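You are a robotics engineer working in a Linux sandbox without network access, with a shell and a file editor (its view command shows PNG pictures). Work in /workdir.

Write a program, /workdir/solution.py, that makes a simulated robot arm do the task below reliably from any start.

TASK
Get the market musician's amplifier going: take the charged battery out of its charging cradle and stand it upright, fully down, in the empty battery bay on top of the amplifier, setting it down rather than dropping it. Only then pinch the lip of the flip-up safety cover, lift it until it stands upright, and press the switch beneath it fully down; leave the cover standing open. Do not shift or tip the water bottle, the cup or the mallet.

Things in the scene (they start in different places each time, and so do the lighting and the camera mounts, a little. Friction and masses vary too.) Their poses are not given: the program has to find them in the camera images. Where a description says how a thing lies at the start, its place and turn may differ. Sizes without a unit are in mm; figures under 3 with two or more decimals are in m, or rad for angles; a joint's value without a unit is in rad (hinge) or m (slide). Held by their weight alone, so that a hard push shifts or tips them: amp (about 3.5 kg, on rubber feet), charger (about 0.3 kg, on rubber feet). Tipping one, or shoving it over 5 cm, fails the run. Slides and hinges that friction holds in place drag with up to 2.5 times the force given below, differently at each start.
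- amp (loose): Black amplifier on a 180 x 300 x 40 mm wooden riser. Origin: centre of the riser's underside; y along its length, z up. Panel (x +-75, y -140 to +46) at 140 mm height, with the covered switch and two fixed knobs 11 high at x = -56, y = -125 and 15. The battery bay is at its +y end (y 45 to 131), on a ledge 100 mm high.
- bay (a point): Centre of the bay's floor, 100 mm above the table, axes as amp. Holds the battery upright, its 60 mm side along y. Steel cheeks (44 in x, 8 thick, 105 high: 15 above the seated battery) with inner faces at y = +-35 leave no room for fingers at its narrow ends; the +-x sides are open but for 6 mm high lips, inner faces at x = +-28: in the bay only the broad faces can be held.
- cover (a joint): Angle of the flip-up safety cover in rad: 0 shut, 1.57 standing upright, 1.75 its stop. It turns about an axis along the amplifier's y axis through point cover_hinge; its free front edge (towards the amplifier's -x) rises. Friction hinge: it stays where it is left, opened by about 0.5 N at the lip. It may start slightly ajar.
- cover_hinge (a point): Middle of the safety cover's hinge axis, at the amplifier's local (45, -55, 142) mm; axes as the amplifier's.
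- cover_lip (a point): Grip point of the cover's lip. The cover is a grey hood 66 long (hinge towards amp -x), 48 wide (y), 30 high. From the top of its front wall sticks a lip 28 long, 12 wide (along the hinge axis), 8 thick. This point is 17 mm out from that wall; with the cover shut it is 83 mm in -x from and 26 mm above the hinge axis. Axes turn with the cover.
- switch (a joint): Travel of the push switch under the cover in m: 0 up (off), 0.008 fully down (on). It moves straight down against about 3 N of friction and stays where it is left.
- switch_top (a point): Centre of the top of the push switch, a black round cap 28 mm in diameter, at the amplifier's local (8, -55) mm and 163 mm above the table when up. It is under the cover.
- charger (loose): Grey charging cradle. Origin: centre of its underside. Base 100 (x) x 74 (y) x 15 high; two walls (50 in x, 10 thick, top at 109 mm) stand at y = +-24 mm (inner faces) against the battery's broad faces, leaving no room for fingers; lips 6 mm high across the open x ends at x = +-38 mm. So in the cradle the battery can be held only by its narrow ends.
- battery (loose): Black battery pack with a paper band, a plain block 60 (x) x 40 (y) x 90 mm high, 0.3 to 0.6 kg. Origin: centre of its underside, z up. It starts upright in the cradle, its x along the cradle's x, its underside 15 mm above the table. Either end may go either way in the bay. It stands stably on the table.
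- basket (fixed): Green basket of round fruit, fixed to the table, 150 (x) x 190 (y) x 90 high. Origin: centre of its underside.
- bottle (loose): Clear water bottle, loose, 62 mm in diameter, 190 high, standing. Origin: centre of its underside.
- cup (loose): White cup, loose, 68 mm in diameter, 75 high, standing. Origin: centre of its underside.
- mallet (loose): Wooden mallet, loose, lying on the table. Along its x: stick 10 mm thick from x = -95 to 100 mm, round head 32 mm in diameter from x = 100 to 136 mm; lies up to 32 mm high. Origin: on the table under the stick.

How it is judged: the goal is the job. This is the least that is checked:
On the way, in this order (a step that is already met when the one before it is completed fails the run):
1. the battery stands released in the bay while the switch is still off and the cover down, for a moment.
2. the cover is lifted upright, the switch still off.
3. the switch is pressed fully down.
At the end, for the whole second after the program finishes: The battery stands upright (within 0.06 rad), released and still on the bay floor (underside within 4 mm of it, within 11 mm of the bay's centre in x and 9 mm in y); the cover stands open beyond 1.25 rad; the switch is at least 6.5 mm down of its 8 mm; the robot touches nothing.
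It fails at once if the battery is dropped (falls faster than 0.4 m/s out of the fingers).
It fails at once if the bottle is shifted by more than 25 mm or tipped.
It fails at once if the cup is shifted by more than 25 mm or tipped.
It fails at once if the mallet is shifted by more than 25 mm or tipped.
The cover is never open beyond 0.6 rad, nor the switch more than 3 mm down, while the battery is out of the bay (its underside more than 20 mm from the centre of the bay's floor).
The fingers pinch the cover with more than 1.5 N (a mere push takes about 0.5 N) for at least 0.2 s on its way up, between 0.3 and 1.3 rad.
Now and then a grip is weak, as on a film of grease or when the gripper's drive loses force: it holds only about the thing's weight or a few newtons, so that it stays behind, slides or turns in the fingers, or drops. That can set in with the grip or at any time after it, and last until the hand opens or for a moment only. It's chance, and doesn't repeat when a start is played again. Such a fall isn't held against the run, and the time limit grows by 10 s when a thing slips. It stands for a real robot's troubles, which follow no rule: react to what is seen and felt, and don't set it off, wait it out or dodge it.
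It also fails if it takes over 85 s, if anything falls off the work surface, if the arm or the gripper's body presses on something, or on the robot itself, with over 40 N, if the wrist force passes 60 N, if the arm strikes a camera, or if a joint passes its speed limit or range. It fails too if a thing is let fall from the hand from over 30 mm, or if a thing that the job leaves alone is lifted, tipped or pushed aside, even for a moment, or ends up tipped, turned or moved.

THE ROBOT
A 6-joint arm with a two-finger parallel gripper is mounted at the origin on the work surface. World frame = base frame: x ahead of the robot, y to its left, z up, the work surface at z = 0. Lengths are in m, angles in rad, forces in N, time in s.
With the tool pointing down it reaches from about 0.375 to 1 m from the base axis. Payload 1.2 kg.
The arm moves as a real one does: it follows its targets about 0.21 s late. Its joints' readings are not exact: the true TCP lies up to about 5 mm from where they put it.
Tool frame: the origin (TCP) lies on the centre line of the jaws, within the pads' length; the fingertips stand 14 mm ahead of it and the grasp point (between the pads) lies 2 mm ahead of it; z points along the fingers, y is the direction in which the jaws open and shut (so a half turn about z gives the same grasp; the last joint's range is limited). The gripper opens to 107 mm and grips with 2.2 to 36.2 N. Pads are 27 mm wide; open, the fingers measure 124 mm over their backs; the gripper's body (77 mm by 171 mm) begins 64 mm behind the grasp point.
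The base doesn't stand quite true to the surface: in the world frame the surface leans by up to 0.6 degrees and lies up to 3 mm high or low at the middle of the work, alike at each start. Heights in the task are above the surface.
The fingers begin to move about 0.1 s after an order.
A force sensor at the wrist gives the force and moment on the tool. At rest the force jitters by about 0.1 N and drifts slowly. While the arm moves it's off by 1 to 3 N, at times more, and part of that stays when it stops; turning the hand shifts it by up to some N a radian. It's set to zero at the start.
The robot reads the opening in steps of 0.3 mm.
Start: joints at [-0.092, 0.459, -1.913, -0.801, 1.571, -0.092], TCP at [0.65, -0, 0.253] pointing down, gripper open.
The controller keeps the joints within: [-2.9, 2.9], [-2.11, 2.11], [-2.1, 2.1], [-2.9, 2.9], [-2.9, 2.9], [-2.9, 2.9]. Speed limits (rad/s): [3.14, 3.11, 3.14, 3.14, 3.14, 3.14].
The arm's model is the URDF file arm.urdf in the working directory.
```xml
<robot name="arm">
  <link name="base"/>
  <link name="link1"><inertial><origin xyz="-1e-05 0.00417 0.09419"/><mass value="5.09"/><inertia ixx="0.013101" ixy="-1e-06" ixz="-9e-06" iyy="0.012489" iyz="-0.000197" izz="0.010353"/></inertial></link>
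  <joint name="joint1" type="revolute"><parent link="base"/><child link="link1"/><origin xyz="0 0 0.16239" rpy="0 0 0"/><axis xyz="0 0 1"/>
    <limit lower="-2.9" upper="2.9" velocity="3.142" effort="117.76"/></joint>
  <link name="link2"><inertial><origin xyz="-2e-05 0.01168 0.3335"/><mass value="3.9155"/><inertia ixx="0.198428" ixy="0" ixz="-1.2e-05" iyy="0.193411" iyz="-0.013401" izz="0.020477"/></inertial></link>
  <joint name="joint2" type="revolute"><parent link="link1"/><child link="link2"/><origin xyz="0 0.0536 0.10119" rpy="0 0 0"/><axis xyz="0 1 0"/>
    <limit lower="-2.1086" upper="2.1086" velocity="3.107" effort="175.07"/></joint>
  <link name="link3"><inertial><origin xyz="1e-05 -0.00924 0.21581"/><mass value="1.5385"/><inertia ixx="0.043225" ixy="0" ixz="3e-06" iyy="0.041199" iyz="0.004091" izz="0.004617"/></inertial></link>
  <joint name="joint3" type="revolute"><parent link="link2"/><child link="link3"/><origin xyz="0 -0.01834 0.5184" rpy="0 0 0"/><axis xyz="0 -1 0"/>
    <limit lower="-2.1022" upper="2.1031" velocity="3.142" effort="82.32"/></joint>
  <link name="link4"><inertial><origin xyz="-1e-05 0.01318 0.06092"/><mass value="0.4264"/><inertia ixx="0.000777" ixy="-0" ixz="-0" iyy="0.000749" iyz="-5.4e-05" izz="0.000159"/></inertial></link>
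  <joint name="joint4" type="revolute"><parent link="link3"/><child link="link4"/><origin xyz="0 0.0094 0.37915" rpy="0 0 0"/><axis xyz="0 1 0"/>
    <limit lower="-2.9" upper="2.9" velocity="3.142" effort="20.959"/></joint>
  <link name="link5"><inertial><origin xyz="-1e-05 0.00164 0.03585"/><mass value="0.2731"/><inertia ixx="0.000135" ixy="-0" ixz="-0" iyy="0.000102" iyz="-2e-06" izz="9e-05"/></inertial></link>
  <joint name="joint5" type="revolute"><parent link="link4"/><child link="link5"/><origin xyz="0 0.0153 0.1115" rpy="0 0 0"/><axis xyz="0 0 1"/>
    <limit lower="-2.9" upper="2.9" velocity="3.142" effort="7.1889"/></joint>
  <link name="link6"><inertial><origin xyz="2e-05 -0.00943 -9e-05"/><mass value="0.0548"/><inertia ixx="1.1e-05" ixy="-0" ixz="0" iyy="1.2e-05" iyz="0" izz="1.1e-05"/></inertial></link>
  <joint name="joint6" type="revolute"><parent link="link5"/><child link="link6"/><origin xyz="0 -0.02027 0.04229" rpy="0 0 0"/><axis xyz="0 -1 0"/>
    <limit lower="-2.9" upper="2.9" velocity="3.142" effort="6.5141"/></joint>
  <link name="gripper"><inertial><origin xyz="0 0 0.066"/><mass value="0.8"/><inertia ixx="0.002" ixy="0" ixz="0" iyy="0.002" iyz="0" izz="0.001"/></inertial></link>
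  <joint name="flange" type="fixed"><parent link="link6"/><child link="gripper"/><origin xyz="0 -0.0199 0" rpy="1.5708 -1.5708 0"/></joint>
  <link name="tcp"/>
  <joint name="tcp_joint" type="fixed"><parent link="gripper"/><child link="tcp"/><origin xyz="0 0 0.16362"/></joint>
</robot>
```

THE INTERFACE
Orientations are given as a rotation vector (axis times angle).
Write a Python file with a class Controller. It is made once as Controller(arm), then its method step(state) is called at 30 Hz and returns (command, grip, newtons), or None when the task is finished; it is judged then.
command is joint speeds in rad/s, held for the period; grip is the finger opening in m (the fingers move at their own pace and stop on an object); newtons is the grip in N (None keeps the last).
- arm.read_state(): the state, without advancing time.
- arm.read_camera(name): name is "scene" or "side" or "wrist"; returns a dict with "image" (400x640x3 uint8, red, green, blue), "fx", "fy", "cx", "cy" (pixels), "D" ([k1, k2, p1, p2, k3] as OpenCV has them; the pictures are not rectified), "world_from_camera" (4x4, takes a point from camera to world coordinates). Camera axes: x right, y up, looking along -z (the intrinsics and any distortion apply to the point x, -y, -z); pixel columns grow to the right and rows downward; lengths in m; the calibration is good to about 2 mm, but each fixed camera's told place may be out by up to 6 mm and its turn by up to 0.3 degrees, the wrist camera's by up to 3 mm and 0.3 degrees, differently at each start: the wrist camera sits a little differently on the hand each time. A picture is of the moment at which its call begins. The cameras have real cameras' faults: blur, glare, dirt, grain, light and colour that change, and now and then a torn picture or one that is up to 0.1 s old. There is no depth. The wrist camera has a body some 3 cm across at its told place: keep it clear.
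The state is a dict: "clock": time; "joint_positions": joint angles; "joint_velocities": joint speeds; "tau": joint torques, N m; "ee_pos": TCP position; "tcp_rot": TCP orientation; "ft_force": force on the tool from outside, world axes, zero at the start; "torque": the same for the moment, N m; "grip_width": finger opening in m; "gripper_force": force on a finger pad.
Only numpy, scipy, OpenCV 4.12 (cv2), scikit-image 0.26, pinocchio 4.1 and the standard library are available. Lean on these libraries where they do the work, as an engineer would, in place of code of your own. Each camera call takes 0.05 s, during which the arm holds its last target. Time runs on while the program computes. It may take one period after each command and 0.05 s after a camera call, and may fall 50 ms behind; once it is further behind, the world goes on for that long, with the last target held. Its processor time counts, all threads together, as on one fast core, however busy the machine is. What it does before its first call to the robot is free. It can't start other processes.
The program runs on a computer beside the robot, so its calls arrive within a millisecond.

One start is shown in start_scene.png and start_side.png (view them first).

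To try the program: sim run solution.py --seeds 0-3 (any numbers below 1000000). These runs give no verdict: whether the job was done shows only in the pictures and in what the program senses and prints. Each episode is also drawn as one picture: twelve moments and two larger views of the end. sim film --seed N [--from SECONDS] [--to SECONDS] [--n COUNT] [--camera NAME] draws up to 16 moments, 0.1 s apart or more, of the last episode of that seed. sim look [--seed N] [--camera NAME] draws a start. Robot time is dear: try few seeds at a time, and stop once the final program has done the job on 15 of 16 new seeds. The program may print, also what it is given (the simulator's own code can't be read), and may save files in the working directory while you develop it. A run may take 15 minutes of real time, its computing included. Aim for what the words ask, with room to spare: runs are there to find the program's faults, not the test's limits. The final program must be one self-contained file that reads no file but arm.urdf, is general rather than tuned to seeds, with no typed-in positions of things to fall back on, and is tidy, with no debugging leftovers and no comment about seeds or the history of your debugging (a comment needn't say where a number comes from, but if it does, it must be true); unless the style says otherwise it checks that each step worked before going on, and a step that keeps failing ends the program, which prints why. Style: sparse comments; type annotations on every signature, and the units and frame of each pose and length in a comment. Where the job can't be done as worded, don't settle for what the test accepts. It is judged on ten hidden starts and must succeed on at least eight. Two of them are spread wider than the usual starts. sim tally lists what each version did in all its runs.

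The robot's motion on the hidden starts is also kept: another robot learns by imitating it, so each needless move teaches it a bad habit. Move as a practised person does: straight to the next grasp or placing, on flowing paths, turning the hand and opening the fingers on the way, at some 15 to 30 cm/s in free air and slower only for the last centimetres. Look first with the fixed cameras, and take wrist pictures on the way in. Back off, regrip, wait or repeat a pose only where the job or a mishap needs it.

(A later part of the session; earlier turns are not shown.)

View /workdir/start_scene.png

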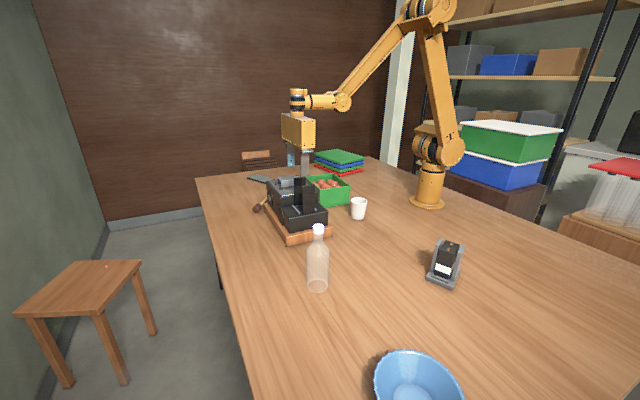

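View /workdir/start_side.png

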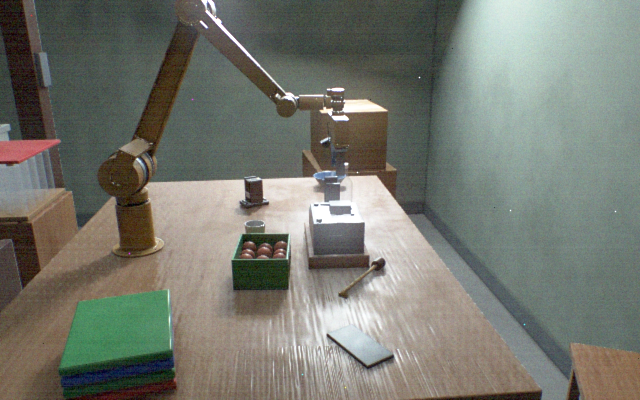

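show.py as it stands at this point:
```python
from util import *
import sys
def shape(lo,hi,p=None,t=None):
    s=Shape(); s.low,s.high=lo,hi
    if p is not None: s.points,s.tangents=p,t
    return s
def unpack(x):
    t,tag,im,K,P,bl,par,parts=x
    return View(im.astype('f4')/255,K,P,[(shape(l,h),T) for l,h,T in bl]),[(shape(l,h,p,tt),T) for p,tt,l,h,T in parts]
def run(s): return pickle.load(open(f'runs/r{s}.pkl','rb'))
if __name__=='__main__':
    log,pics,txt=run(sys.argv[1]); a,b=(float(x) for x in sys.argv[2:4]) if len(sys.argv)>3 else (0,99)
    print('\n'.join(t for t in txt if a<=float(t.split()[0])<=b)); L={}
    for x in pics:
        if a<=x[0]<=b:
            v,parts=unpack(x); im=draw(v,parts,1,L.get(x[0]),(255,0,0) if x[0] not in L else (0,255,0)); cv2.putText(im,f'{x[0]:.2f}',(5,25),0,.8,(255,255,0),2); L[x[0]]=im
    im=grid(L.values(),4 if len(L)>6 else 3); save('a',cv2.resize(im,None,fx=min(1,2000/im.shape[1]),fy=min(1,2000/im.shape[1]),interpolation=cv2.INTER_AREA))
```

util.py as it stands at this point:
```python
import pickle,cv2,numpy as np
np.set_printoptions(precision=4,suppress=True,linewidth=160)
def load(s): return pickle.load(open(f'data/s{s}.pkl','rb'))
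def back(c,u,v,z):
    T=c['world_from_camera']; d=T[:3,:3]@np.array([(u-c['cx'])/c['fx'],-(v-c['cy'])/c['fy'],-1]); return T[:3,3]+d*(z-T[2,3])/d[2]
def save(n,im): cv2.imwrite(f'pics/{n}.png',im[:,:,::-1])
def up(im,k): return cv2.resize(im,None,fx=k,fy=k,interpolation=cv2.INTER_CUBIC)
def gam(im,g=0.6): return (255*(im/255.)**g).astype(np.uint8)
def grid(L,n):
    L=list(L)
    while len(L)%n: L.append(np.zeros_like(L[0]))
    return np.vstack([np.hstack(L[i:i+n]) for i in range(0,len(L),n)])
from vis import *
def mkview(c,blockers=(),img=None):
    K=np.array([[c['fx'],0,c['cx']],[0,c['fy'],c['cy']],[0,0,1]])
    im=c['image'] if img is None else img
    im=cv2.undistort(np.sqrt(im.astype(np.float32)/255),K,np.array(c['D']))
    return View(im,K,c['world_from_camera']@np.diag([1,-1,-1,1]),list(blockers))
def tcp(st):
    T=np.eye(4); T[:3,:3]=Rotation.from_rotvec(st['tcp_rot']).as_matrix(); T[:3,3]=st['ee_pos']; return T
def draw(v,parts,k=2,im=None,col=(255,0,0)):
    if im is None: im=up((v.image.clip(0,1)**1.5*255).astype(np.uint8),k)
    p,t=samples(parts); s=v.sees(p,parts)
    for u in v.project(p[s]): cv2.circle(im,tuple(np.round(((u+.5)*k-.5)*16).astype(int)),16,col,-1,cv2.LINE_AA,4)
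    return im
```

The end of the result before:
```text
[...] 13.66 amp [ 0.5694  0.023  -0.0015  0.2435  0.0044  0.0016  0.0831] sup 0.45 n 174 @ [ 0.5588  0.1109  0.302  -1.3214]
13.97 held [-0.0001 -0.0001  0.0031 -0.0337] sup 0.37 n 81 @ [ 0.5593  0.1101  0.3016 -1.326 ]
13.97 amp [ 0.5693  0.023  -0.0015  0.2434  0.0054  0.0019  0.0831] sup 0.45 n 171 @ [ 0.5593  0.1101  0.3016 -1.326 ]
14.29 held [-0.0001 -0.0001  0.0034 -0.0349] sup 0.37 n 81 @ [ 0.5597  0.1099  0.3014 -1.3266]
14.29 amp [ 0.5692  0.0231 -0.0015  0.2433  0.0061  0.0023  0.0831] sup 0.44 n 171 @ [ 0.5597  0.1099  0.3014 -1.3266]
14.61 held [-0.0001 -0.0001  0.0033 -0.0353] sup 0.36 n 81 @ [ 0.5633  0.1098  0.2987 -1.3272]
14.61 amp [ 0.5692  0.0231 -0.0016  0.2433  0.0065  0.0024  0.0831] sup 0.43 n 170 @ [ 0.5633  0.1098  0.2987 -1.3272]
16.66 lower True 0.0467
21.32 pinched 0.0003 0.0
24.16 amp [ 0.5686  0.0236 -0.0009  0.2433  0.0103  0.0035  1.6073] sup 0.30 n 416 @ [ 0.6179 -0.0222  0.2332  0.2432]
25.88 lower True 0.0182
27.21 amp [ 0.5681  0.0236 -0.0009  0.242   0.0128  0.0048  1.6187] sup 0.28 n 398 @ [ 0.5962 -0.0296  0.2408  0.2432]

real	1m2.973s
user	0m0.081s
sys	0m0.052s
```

```bash
cd /workdir; python -c "import matplotlib" ; python - <<'E'
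from show import *
log,_,_=run(1)
for r in log[list(range(0,130,2))+list(range(130,len(log),25))]: print(f'{r[0]:.3f}',r[1:4],r[6:9],r[26:32]-r[20:26],r[11:14].round(1))
E
```

View /workdir/pics/a.png

```text
0.000 [0.6497 0.     0.2522] [0.6493 0.0011 0.2522] [ 0.0016 -0.0006 -0.0011 -0.0005 -0.0001 -0.0023] [0. 0. 0.]
1.292 [0.6497 0.     0.2523] [0.6472 0.0063 0.2522] [ 0.0094 -0.0035 -0.0066 -0.0031 -0.0001 -0.0139] [0.  0.1 0.1]
1.358 [0.6496 0.0004 0.2523] [0.6435 0.0157 0.2522] [ 0.023  -0.0083 -0.0158 -0.0074 -0.0001 -0.033 ] [ 0.3 -0.4  0.2]
1.425 [0.6488 0.0025 0.2523] [0.6381 0.0293 0.2522] [ 0.0406 -0.0142 -0.0265 -0.012  -0.0001 -0.0569] [ 1.6  0.  -0.4]
1.492 [0.6468 0.0075 0.2522] [0.6315 0.046  0.2522] [ 0.0591 -0.0196 -0.036  -0.0163 -0.0001 -0.0812] [ 0.3 -0.2  0.4]
1.558 [0.6435 0.016  0.2521] [0.6249 0.0628 0.2522] [ 0.0729 -0.0226 -0.0412 -0.0186 -0.0001 -0.0982] [ 0.2 -0.1  0.1]
1.625 [0.6391 0.0277 0.2522] [0.6183 0.0795 0.2522] [ 0.0822 -0.0233 -0.0428 -0.0193 -0.0001 -0.1088] [-0.2  1.  -1. ]
1.692 [0.6339 0.0415 0.2524] [0.6117 0.0963 0.2522] [ 0.0883 -0.0227 -0.0419 -0.019  -0.0002 -0.1147] [ 0.1 -0.3 -0.3]
1.758 [0.6281 0.0567 0.2525] [0.6051 0.113  0.2522] [ 0.0924 -0.0211 -0.0395 -0.0178 -0.0002 -0.1176] [-0.6  0.1 -0.1]
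1.825 [0.622  0.0726 0.2527] [0.5984 0.1298 0.2522] [ 0.0953 -0.0191 -0.0361 -0.0163 -0.0002 -0.1187] [1.4 1.7 2. ]
1.892 [0.6157 0.0888 0.2528] [0.5918 0.1465 0.2522] [ 0.0975 -0.0168 -0.0321 -0.0145 -0.0002 -0.1188] [0.2 0.6 1.6]
1.958 [0.6093 0.1053 0.2528] [0.5852 0.1632 0.2522] [ 0.0992 -0.0144 -0.0277 -0.0125 -0.0002 -0.1184] [ 1.   1.2 -0.4]
2.025 [0.6027 0.1219 0.2528] [0.5786 0.18   0.2522] [ 0.1006 -0.0118 -0.0232 -0.0104 -0.0002 -0.1177] [ 0.6  1.  -0.7]
2.092 [0.5962 0.1386 0.2528] [0.572  0.1967 0.2522] [ 0.1018 -0.0092 -0.0185 -0.0083 -0.0002 -0.1169] [ 2.   1.4 -0.6]
2.158 [0.5896 0.1553 0.2529] [0.5654 0.2135 0.2522] [ 0.1027 -0.0066 -0.0138 -0.0062 -0.0002 -0.1162] [ 2.4  2.6 -1.1]
2.225 [0.583  0.172  0.2529] [0.5587 0.2302 0.2522] [ 0.1034 -0.0039 -0.009  -0.0041 -0.0002 -0.1155] [ 3.8  2.8 -0.5]
2.292 [0.5764 0.1887 0.2529] [0.5521 0.2469 0.2522] [ 0.104  -0.0013 -0.0042 -0.0019 -0.0002 -0.115 ] [2.9 2.5 1.2]
2.358 [0.5698 0.2054 0.2529] [0.5455 0.2637 0.2522] [ 0.1044  0.0014  0.0007  0.0003 -0.0002 -0.1147] [1.1 2.2 0.7]
2.425 [0.5631 0.2221 0.2529] [0.5389 0.2804 0.2522] [ 0.1046  0.0041  0.0055  0.0024 -0.0002 -0.1145] [0.9 1.2 0.2]
2.492 [0.5563 0.2387 0.2529] [0.5323 0.2972 0.2522] [ 0.1046  0.0071  0.0109  0.0048 -0.0001 -0.1145] [ 2.   3.2 -0.2]
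2.558 [0.5495 0.2554 0.2533] [0.5257 0.3139 0.2522] [ 0.1043  0.0107  0.0164  0.0078 -0.0001 -0.1147] [ 1.4  3.8 -1.5]
2.625 [0.543  0.2721 0.2536] [0.5191 0.3306 0.2522] [ 0.104   0.0139  0.0212  0.0102 -0.0001 -0.1151] [1.5 3.4 1.7]
2.692 [0.5364 0.2888 0.2538] [0.5124 0.3474 0.2522] [ 0.1034  0.0168  0.0259  0.0121 -0.0001 -0.1156] [1.3 1.9 1.1]
2.758 [0.5297 0.3055 0.2538] [0.5059 0.364  0.2513] [ 0.1025  0.0207  0.0297  0.0119 -0.0001 -0.1161] [0.2 2.4 2.5]
2.825 [0.5231 0.3222 0.2537] [0.4995 0.3801 0.2482] [ 0.1005  0.0276  0.0307  0.0062 -0.     -0.1156] [0.9 2.7 1. ]
2.892 [0.5166 0.3389 0.2534] [0.4938 0.3945 0.2417] [ 0.0958  0.0386  0.0274 -0.0078 -0.     -0.1122] [0.4 4.3 0.5]
2.958 [0.5101 0.3552 0.2522] [0.4892 0.4061 0.231 ] [ 0.0867  0.0533  0.0187 -0.0307  0.     -0.1035] [-0.9  2.8  0.5]
3.075 [0.4996 0.3813 0.2453] [0.4842 0.4122 0.2188] [ 0.0545  0.0529 -0.0028 -0.0516 -0.     -0.0661] [ 0.4  3.8 -0.7]
3.142 [0.4948 0.3921 0.2392] [0.4803 0.4145 0.2056] [ 0.0422  0.0596 -0.0201 -0.0767  0.     -0.05  ] [0.7 4.3 0.6]
3.208 [0.491  0.4008 0.2323] [0.4774 0.4141 0.1943] [ 0.0297  0.062  -0.0341 -0.0914  0.     -0.0331] [ 2.1  4.  -1.4]
3.275 [0.4872 0.4067 0.2229] [0.4751 0.4125 0.1854] [ 0.0185  0.0579 -0.0418 -0.0947  0.     -0.0181] [ 1.5  4.9 -0.5]
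3.392 [0.4808 0.4113 0.2042] [0.4747 0.4122 0.1773] [ 0.0068  0.0431 -0.0295 -0.0711  0.     -0.0069] [ 0.9  3.5 -0.4]
3.458 [0.4783 0.4119 0.1957] [0.4747 0.4121 0.1707] [ 0.0035  0.0423 -0.0245 -0.0667  0.     -0.0057] [0.4 4.1 0.4]
3.525 [0.4769 0.4124 0.1888] [0.4746 0.412  0.164 ] [ 0.0017  0.0432 -0.0213 -0.0635  0.     -0.0065] [-0.7  4.6 -0.5]
3.592 [0.4763 0.4125 0.1822] [0.4745 0.4118 0.1573] [ 0.0007  0.0441 -0.0193 -0.0614  0.     -0.0086] [ 0.6  4.3 -1.1]
3.708 [0.4755 0.4123 0.1702] [0.4744 0.4115 0.1513] [ 0.0001  0.0342 -0.0136 -0.0463  0.     -0.0073] [ 0.8  4.2 -0.6]
3.775 [0.4752 0.412  0.1643] [0.4744 0.4113 0.1453] [-0.0002  0.0351 -0.013  -0.0476  0.     -0.0066] [ 0.9  4.8 -0.4]
3.842 [0.4751 0.412  0.1593] [0.4744 0.4111 0.1393] [-0.0005  0.0372 -0.0125 -0.0487  0.     -0.005 ] [ 0.5  4.6 -0.3]
3.908 [0.475  0.4119 0.1541] [0.4744 0.411  0.1333] [-0.0007  0.0393 -0.0119 -0.0493  0.     -0.0027] [-0.4  4.2  0. ]
4.025 [0.4747 0.4117 0.1442] [0.4744 0.411  0.1267] [-0.0007  0.0338 -0.0088 -0.0414  0.     -0.0011] [-0.5  4.5 -0.5]
4.092 [0.4745 0.4115 0.1391] [0.4745 0.411  0.12  ] [-0.0007  0.0375 -0.0086 -0.0456  0.     -0.001 ] [ 0.8  4.3 -0.6]
4.158 [0.4746 0.4116 0.1344] [0.4745 0.411  0.1133] [-0.0007  0.0415 -0.0084 -0.0486  0.     -0.0013] [1.  4.3 0.6]
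4.225 [0.4747 0.4117 0.1291] [0.4746 0.411  0.1067] [-0.0007  0.0445 -0.0079 -0.0505  0.     -0.0017] [ 1.   3.6 -0.4]
4.342 [0.4747 0.4115 0.1184] [0.4746 0.4111 0.1   ] [-0.0005  0.0369 -0.0056 -0.0415  0.     -0.0019] [0.7 4.  0.3]
4.408 [0.4746 0.4113 0.1127] [0.4747 0.4112 0.0933] [-0.0003  0.0397 -0.005  -0.0447  0.     -0.0025] [0.3 4.3 0.8]
4.475 [0.4748 0.4114 0.1077] [0.4747 0.4113 0.0877] [-0.0001  0.0411 -0.0038 -0.0447  0.     -0.0028] [0.7 4.  0.4]
4.542 [0.475  0.4115 0.1024] [0.4748 0.4114 0.0836] [ 0.      0.0384 -0.0027 -0.0405  0.     -0.0029] [1.3 4.2 0.7]
4.608 [0.4751 0.4116 0.0968] [0.4748 0.4115 0.0813] [ 0.0001  0.0317 -0.0018 -0.0332  0.     -0.0025] [1.2 3.9 0.8]
4.675 [0.4751 0.4116 0.0915] [0.4748 0.4115 0.0806] [ 0.0001  0.0221 -0.0011 -0.0237  0.     -0.0019] [ 1.   3.4 -0.4]
4.742 [0.4752 0.4116 0.0872] [0.4748 0.4115 0.0806] [ 0.0001  0.0133 -0.0008 -0.015   0.     -0.0012] [ 1.4  4.3 -0.2]
4.808 [0.4752 0.4117 0.0843] [0.4748 0.4115 0.0806] [ 0.0001  0.0074 -0.0006 -0.0089  0.     -0.0007] [0.8 4.3 0.2]
4.875 [0.4754 0.4118 0.0829] [0.4748 0.4115 0.0806] [ 0.0001  0.0042 -0.0005 -0.005   0.     -0.0004] [1.1 4.1 0.4]
4.942 [0.4755 0.4119 0.0823] [0.4748 0.4115 0.0806] [ 0.0001  0.0027 -0.0005 -0.0026  0.     -0.0003] [0.9 4.  0.3]
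5.008 [0.4757 0.412  0.0821] [0.4748 0.4115 0.0806] [ 0.0001  0.002  -0.0005 -0.0012  0.     -0.0001] [0.6 4.  0.3]
5.075 [0.4758 0.412  0.082 ] [0.4748 0.4115 0.0806] [ 0.0001  0.0016 -0.0005 -0.0004  0.     -0.0001] [0.6 4.1 0.3]
5.142 [0.4756 0.4121 0.0818] [0.4748 0.4115 0.0806] [ 0.0001  0.0013 -0.0004 -0.0001 -0.0006 -0.0001] [-2.5  7.  -3.1]
5.208 [0.4757 0.4121 0.0818] [0.4748 0.4115 0.0815] [ 0.0001 -0.0007 -0.0003  0.0024 -0.0006  0.0001] [-0.1  3.6  3.5]
5.325 [0.4757 0.4121 0.0818] [0.4748 0.4115 0.0861] [ 0.0001 -0.0103 -0.0003  0.0126 -0.0006  0.0001] [-0.3  3.6  3.7]
5.392 [0.4757 0.4121 0.0818] [0.4748 0.4115 0.0944] [ 0.0001 -0.0272  0.0008  0.0308 -0.0005  0.0001] [1.6 5.2 0.8]
5.458 [0.4748 0.4113 0.0821] [0.4748 0.4115 0.1063] [ 0.0001 -0.0496  0.0038  0.0512  0.0001  0.0001] [ 0.9  4.1 -5.1]
5.525 [0.4736 0.4105 0.0846] [0.4748 0.4115 0.121 ] [ 0.0001 -0.072   0.009   0.0735  0.0001  0.0001] [ 1.   3.9 -5.6]
5.592 [0.4733 0.4102 0.0915] [0.4748 0.4115 0.1356] [ 0.0001 -0.0864  0.0142  0.0923  0.0001  0.0001] [ 0.6  4.7 -6.5]
5.658 [0.4737 0.4105 0.1022] [0.4748 0.4115 0.1503] [ 0.0001 -0.0936  0.0185  0.1053  0.0001  0.0001] [ 1.3  4.1 -5.8]
5.725 [0.4742 0.4109 0.115 ] [0.4749 0.4112 0.1649] [-0.0004 -0.0963  0.0223  0.114   0.0001 -0.0004] [ 0.5  4.7 -5.8]
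5.792 [0.4745 0.4111 0.1287] [0.4757 0.4094 0.1791] [-0.0033 -0.0964  0.0246  0.1179  0.0001 -0.0034] [ 0.7  4.7 -5.7]
5.858 [0.4747 0.4112 0.1428] [0.4775 0.405  0.1917] [-0.0108 -0.0936  0.0235  0.1148  0.0001 -0.0107] [ 0.8  4.  -4.6]
6.742 [0.5338 0.3054 0.201 ] [0.5298 0.2806 0.151 ] [-0.0352  0.0785 -0.0019 -0.1095  0.0003 -0.0372] [ 0.7  2.2 -2.8]
7.625 [0.5722 0.2964 0.094 ] [0.53   0.28   0.0648] [ 0.001   0.0173 -0.0001 -0.0186  0.0002  0.0001] [ 0.1  4.  -5. ]
8.458 [0.5727 0.2973 0.0748] [0.53   0.28   0.0536] [-0.      0.0013 -0.0003 -0.0009  0.      0.0001] [ 0.4  4.  -4.5]
9.292 [0.5687 0.2958 0.127 ] [0.5369 0.2828 0.1205] [-0.     -0.0277 -0.0009  0.0517 -0.      0.2099] [1.2 5.1 0.5]
10.125 [0.5623 0.2932 0.1255] [0.5704 0.2964 0.1164] [-0.      0.0249  0.0239  0.0042 -0.      0.3315] [1.6 0.7 0.9]
11.058 [0.5752 0.2999 0.0761] [0.5752 0.3    0.0744] [ 0.0001  0.0034  0.0001 -0.003  -0.      0.0031] [-0.3  0.3  0.1]
11.942 [0.5756 0.3002 0.1511] [0.575  0.2991 0.2139] [-0.0012 -0.1101  0.0387  0.1472  0.      0.0048] [ 0.9 -0.7 -4.4]
12.825 [0.5627 0.2069 0.3113] [0.5548 0.1541 0.3129] [-0.0855 -0.0404 -0.0532 -0.0098 -0.0002  0.2655] [-1.8 -0.5 -3.6]
13.808 [0.5591 0.1104 0.3017] [0.5485 0.1089 0.2916] [-0.0009  0.0005 -0.0005 -0.0002  0.      0.0009] [-3.2  0.3 -5.2]
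14.792 [0.5665 0.1099 0.296 ] [0.5492 0.1083 0.2718] [-0.0002  0.0146 -0.0004 -0.0252 -0.     -0.0004] [-3.2 -0.1 -4.7]
15.625 [0.6025 0.113  0.2604] [0.5492 0.1083 0.1966] [ 0.0001  0.0464 -0.0004 -0.0687 -0.0003 -0.    ] [-4.6  0.2 -5.1]
16.458 [0.6281 0.1152 0.2203] [0.5492 0.1083 0.1622] [ 0.0001  0.0124 -0.0004 -0.0149 -0.     -0.    ] [-3.8  0.2 -5.2]
17.292 [0.5957 0.103  0.2736] [0.5483 0.0736 0.2532] [-0.047  -0.0387 -0.0013  0.0453  0.     -0.3122] [-2.9 -0.3 -0.6]
18.125 [ 0.5987 -0.0172  0.2948] [ 0.5453 -0.0367  0.2283] [-0.0482  0.0428 -0.0013 -0.063   0.     -0.3256] [-0.4  0.2  1.1]
18.958 [ 0.6309 -0.0555  0.2495] [ 0.5452 -0.0399  0.1792] [-0.0003  0.019  -0.0005 -0.0252  0.     -0.0005] [0.4 0.5 0.3]
19.792 [ 0.6351 -0.0565  0.2419] [ 0.5452 -0.0399  0.1787] [-0.      0.0002 -0.0004  0.0005  0.      0.    ] [0.3 0.5 0.3]
20.625 [ 0.6351 -0.0565  0.2419] [ 0.5452 -0.0399  0.1787] [-0.      0.     -0.0004  0.0006  0.      0.    ] [0.2 0.4 0.2]
21.458 [ 0.6351 -0.0565  0.2418] [ 0.5476 -0.0393  0.1837] [ 0.0018 -0.0089 -0.0003  0.0193  0.      0.0018] [0.2 0.5 0.6]
22.292 [ 0.6053 -0.0346  0.2395] [ 0.5999 -0.0265  0.231 ] [0.0121 0.0065 0.0082 0.049  0.     0.0122] [1.  0.8 0.4]
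23.125 [ 0.6488 -0.0145  0.2322] [ 0.6553 -0.0127  0.231 ] [0.0039 0.0108 0.0168 0.0063 0.     0.004 ] [ 0.3  0.6 -1. ]
23.958 [ 0.6387 -0.0165  0.2334] [ 0.6138 -0.0229  0.233 ] [-0.0153 -0.0329 -0.0654 -0.0323  0.     -0.0147] [ 1.3  1.4 -0.1]
24.842 [ 0.6174 -0.0326  0.2105] [ 0.5896 -0.0285  0.1776] [-0.0003  0.0269 -0.0008 -0.0379  0.     -0.0002] [0.2 0.8 0.1]
25.675 [ 0.628  -0.0343  0.1893] [ 0.5896 -0.0285  0.1591] [-0.      0.0108 -0.0004 -0.0133  0.      0.    ] [ 0.8  0.5 -0. ]
26.508 [ 0.6012 -0.0302  0.2345] [ 0.5896 -0.0285  0.2358] [ 0.0001 -0.0181  0.0001  0.029  -0.0004  0.    ] [ 0.3  1.  -0.6]
Traceback (most recent call last):
  File "<string>", line 1, in <module>
    import matplotlib
ModuleNotFoundError: No module named 'matplotlib'
```

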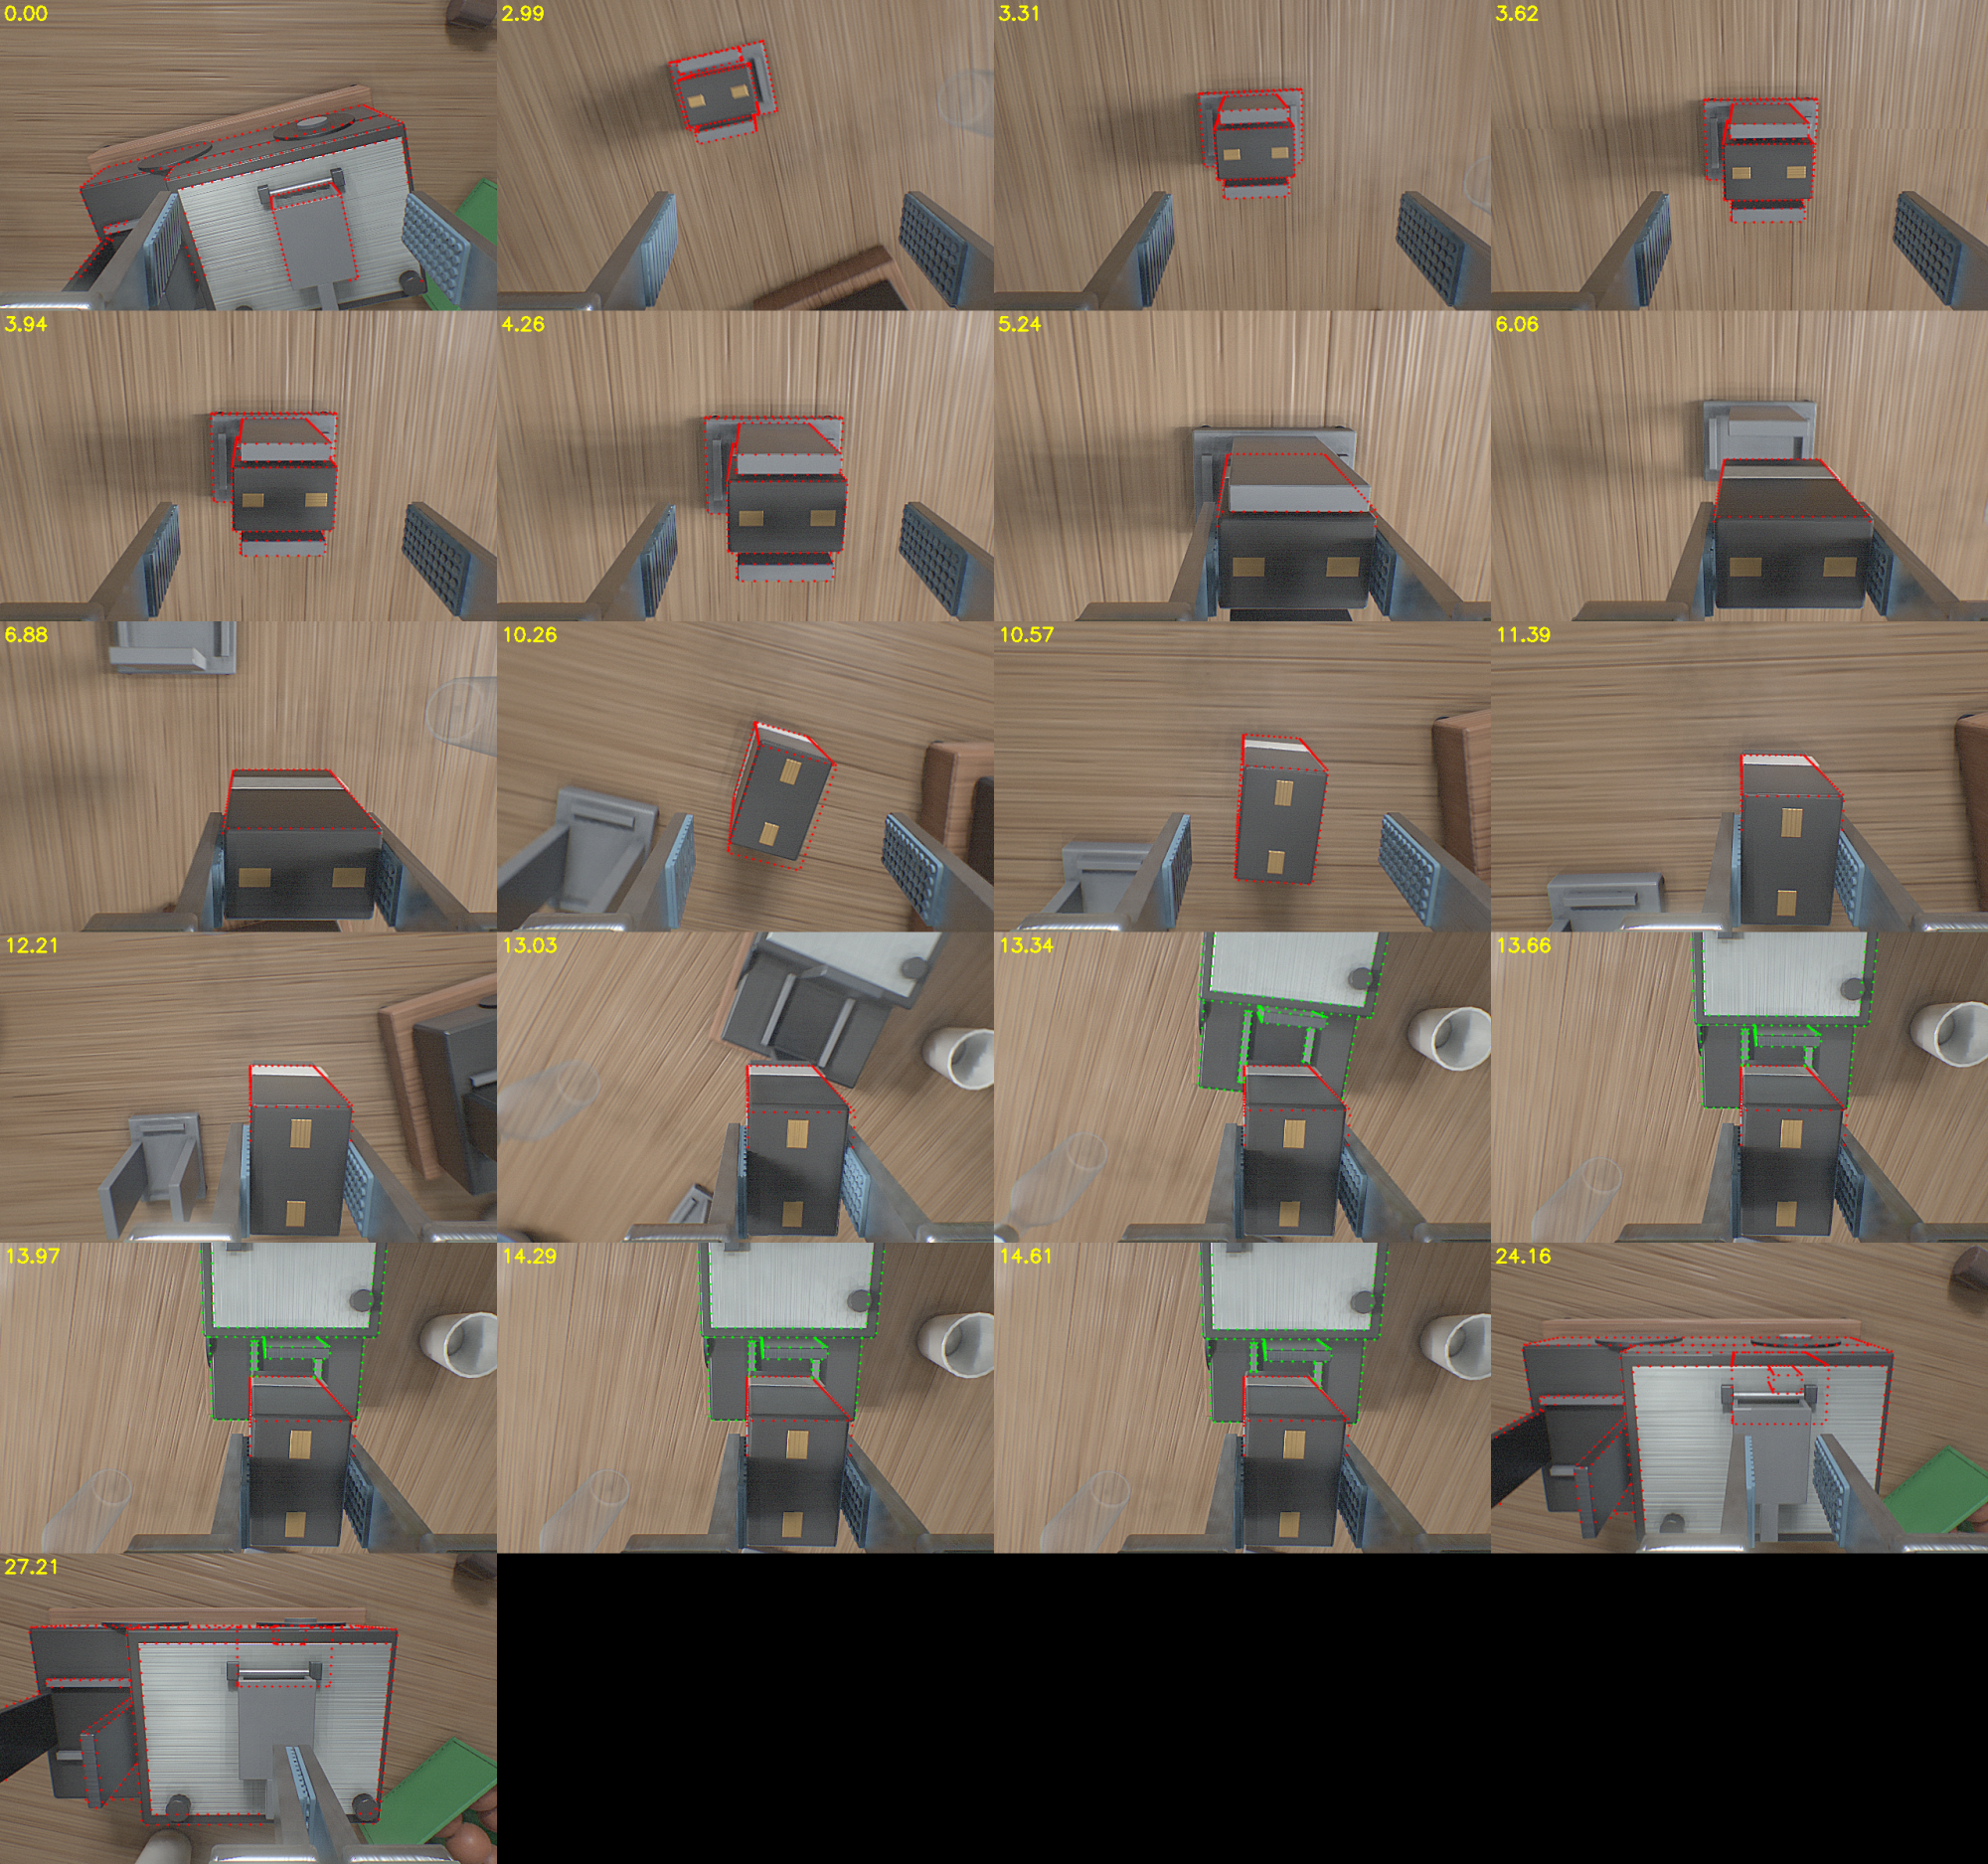

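```bash
cd /workdir; cat > k1.py <<'E'
from util import *
m=pin.buildModelFromUrdf('arm.urdf'); d=m.createData(); F=m.getFrameId('tcp')
def ik(T,q):
    q=np.array(q,float); g=pin.SE3(T)
    for _ in range(60):
        J=pin.computeFrameJacobian(m,d,q,F); pin.framesForwardKinematics(m,d,q); e=pin.log6(d.oMf[F].actInv(g)).vector
        s=J.T@np.linalg.solve(J@J.T+1e-4*np.eye(6),e); q+=s/max(1,abs(s).max()/.3)
    return q,np.linalg.norm(e)<1e-4
if __name__=='__main__':
  rs=np.arange(.40,.78,.025)
  for name,q0 in (('out',[0,.46,-1.9,-.8,1.57,0]),('in',[0,.85,-1.35,2.5,-1.57,3.14])):
    print(name,'  ',' '.join(f'{r:5.3f}' for r in rs))
    for z in (.07,.12,.17,.2,.23,.26,.29,.32,.36):
        row=[]
        for r in rs:
            q,ok=ik(frame(r,0,z,0,0,np.pi),q0); row.append(f'{q[2 if name=="out" else 3]:5.2f}' if ok else '  -  ')
        print(f'z {z:.2f}',' '.join(row))
  print(ik(frame(.55,0,.17,0,0,np.pi),q0))
E
python k1.py
```

```text
out    0.400 0.425 0.450 0.475 0.500 0.525 0.550 0.575 0.600 0.625 0.650 0.675 0.700 0.725 0.750 0.775
z 0.07 -2.69 -2.62 -2.55 -2.49 -2.42 -2.35 -2.29 -2.22 -2.15 -2.08 -2.01 -1.94 -1.87 -1.80 -1.72 -1.65
z 0.12 -2.67 -2.60 -2.54 -2.47 -2.41 -2.34 -2.27 -2.21 -2.14 -2.07 -2.01 -1.93 -1.86 -1.79 -1.71 -1.64
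z 0.17 -2.63 -2.56 -2.50 -2.44 -2.37 -2.31 -2.25 -2.18 -2.12 -2.05 -1.98 -1.91 -1.84 -1.77 -1.69 -1.61
z 0.20 -2.59 -2.53 -2.47 -2.41 -2.35 -2.29 -2.22 -2.16 -2.09 -2.03 -1.96 -1.89 -1.82 -1.75 -1.67 -1.60
z 0.23 -2.54 -2.49 -2.43 -2.37 -2.31 -2.25 -2.19 -2.13 -2.07 -2.00 -1.94 -1.87 -1.80 -1.72 -1.65 -1.57
z 0.26 -2.50 -2.44 -2.39 -2.33 -2.28 -2.22 -2.16 -2.10 -2.03 -1.97 -1.90 -1.84 -1.77 -1.70 -1.62 -1.54
z 0.29 -2.44 -2.39 -2.34 -2.29 -2.23 -2.18 -2.12 -2.06 -2.00 -1.94 -1.87 -1.80 -1.73 -1.66 -1.59 -1.51
z 0.32 -2.39 -2.34 -2.29 -2.24 -2.19 -2.13 -2.08 -2.02 -1.96 -1.90 -1.83 -1.77 -1.70 -1.63 -1.55 -1.47
z 0.36 -2.31 -2.26 -2.22 -2.17 -2.12 -2.07 -2.01 -1.96 -1.90 -1.84 -1.77 -1.71 -1.64 -1.57 -1.49 -1.42
in    0.400 0.425 0.450 0.475 0.500 0.525 0.550 0.575 0.600 0.625 0.650 0.675 0.700 0.725 0.750 0.775
z 0.07  2.03  2.08  2.13  2.18  2.24  2.29  2.34  2.40  2.46  2.53  2.60  2.68  2.77  2.90   -     -  
z 0.12  2.12  2.17  2.22  2.27  2.32  2.37  2.42  2.48  2.54  2.60  2.67  2.75  2.84  2.97   -     -  
z 0.17  2.23  2.27  2.32  2.36  2.41  2.46  2.51  2.56  2.62  2.68  2.75  2.83  2.92  3.06   -     -  
z 0.20  2.30  2.34  2.38  2.42  2.46  2.51  2.56  2.61  2.67  2.73  2.80  2.88  2.98  3.12   -     -  
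z 0.23  2.36  2.40  2.44  2.48  2.52  2.57  2.62  2.67  2.72  2.78  2.85  2.93  3.04  3.21   -     -  
z 0.26  2.43  2.47  2.50  2.54  2.58  2.63  2.67  2.72  2.78  2.84  2.91  3.00  3.11   -     -     -  
z 0.29  2.50  2.53  2.57  2.61  2.65  2.69  2.73  2.78  2.84  2.90  2.97  3.06  3.19   -     -     -  
z 0.32  2.57  2.60  2.64  2.67  2.71  2.75  2.80  2.85  2.90  2.97  3.04  3.14  3.29   -     -     -  
z 0.36  2.67  2.70  2.73  2.76  2.80  2.84  2.88  2.93  2.99  3.06  3.14  3.25   -     -     -     -  
(array([-0.1092,  0.8675, -1.3388,  2.5061, -1.5708,  3.0324]), np.True_)
```

```bash
cd /workdir; cat > k2.py <<'E'
from util import *
def ik(T,folded):
    x,_,z,p=T[:3].T; W=p-.20379*z; q1=np.arctan2(W[1],W[0])-np.arcsin(.05996/np.hypot(*W[:2]))
    n=np.array([-np.sin(q1),np.cos(q1),0]); e=np.array([np.cos(q1),np.sin(q1),0]); a=np.cross(z,n); a*=(-1 if folded else 1)/np.linalg.norm(a)
    P=W-.15379*a; u,v=P@e,P[2]-.26358; l1,l2=.5184,.37915
    q3=-np.arccos(np.clip((u*u+v*v-l1*l1-l2*l2)/(2*l1*l2),-1,1)); q2=np.arctan2(u,v)-np.arctan2(-l2*np.sin(q3),l1+l2*np.cos(q3))
    q4=(np.arctan2(a@e,a[2])%(2*np.pi))-q2+q3; q5=np.arctan2(z@np.cross(n,a),-z@n); q6=np.arctan2(np.cross(a,x)@z,a@x)
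    return np.array([q1,q2,q3,q4,q5,q6])
ok=lambda q: abs(q[2])<2.07 and q[2]<-.3 and abs(q[3])<2.86
if __name__=='__main__':
    from k1 import m,d,F
    for f in (0,1):
        T=frame(.55,.2,.2,.7,.3,np.pi+.1); pin.framesForwardKinematics(m,d,ik(T,f)); print(abs(d.oMf[F].homogeneous-T).max())
    from multiprocessing import Pool
    def go(s):
        d=load(s); S=Survey([mkview(d[n],img=d[n]['image']/2+d['more'][0][n]['image']/2) for n in('scene','side')]); return S.amp,S.cradles[0],S.bottle,S.cup
    R=Pool(4).map(go,range(40)); pickle.dump(R,open('lay.pkl','wb'))
    for s,(a,c,b,u) in enumerate(R):
        rb=np.hypot(*(frame(*a)@BAY)[:2,3]); res=[]
        for f in (0,1):
            L=[l for l in sorted(range(-60,61,5),key=abs) if all(ok(ik(frame(*c[:2],z,c[2]+np.pi/2,np.radians(l),np.pi),f)) for z in(.083,.21))]
            res.append(L[0] if L else None)
        print(s,f'bay {rb:.3f}','out' if rb>.62 else '   ','in' if rb<.65 else '  ',f'cradle {np.hypot(*c[:2]):.3f}',res, f'bottle d {np.linalg.norm(b-c[:2]):.2f}')
E
OMP_NUM_THREADS=1 python k2.py
```

```text
3.746285375805236e-06
3.7462853759162584e-06
0 bay 0.698 out    cradle 0.717 [0, None] bottle d 0.73
1 bay 0.565     in cradle 0.641 [0, 0] bottle d 0.26
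2 bay 0.704 out    cradle 0.560 [-45, 0] bottle d 0.68
3 bay 0.617     in cradle 0.687 [0, 10] bottle d 0.22
4 bay 0.691 out    cradle 0.703 [0, 15] bottle d 0.60
5 bay 0.618     in cradle 0.570 [20, 0] bottle d 0.80
6 bay 0.631 out in cradle 0.712 [0, -20] bottle d 0.13
7 bay 0.691 out    cradle 0.570 [-25, 0] bottle d 0.71
8 bay 0.571     in cradle 0.643 [0, 0] bottle d 0.21
9 bay 0.710 out    cradle 0.499 [35, 0] bottle d 0.63
10 bay 0.678 out    cradle 0.553 [-30, 0] bottle d 0.74
11 bay 0.583     in cradle 0.554 [20, 0] bottle d 0.34
12 bay 0.612     in cradle 0.507 [None, 0] bottle d 0.67
13 bay 0.706 out    cradle 0.667 [0, -5] bottle d 0.68
14 bay 0.643 out in cradle 0.596 [15, 0] bottle d 0.76
15 bay 0.699 out    cradle 0.493 [40, 0] bottle d 0.30
16 bay 0.572     in cradle 0.624 [10, 0] bottle d 0.53
17 bay 0.650 out in cradle 0.645 [0, 0] bottle d 0.18
18 bay 0.617     in cradle 0.712 [0, -10] bottle d 0.16
19 bay 0.670 out    cradle 0.617 [10, 0] bottle d 0.71
20 bay 0.583     in cradle 0.641 [0, 0] bottle d 0.17
21 bay 0.640 out in cradle 0.558 [20, 0] bottle d 0.67
22 bay 0.653 out    cradle 0.544 [40, 0] bottle d 0.66
23 bay 0.648 out in cradle 0.609 [-15, 0] bottle d 0.81
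24 bay 0.579     in cradle 0.690 [0, None] bottle d 0.71
25 bay 0.660 out    cradle 0.660 [0, 0] bottle d 0.75
26 bay 0.593     in cradle 0.650 [0, 0] bottle d 0.68
27 bay 0.629 out in cradle 0.582 [-35, 0] bottle d 0.77
28 bay 0.616     in cradle 0.677 [0, 5] bottle d 0.13
29 bay 0.695 out    cradle 0.645 [0, 0] bottle d 0.83
30 bay 0.548     in cradle 0.528 [30, 0] bottle d 0.68
31 bay 0.584     in cradle 0.532 [-35, 0] bottle d 0.27
32 bay 0.588     in cradle 0.707 [0, -15] bottle d 0.24
33 bay 0.612     in cradle 0.676 [0, -5] bottle d 0.79
34 bay 0.598     in cradle 0.542 [None, 0] bottle d 0.30
35 bay 0.523     in cradle 0.618 [15, 0] bottle d 0.74
36 bay 0.581     in cradle 0.624 [-5, 0] bottle d 0.16
37 bay 0.650 out    cradle 0.558 [-35, 0] bottle d 0.73
38 bay 0.547     in cradle 0.664 [0, -5] bottle d 0.22
39 bay 0.627 out in cradle 0.708 [0, -10] bottle d 0.82
```

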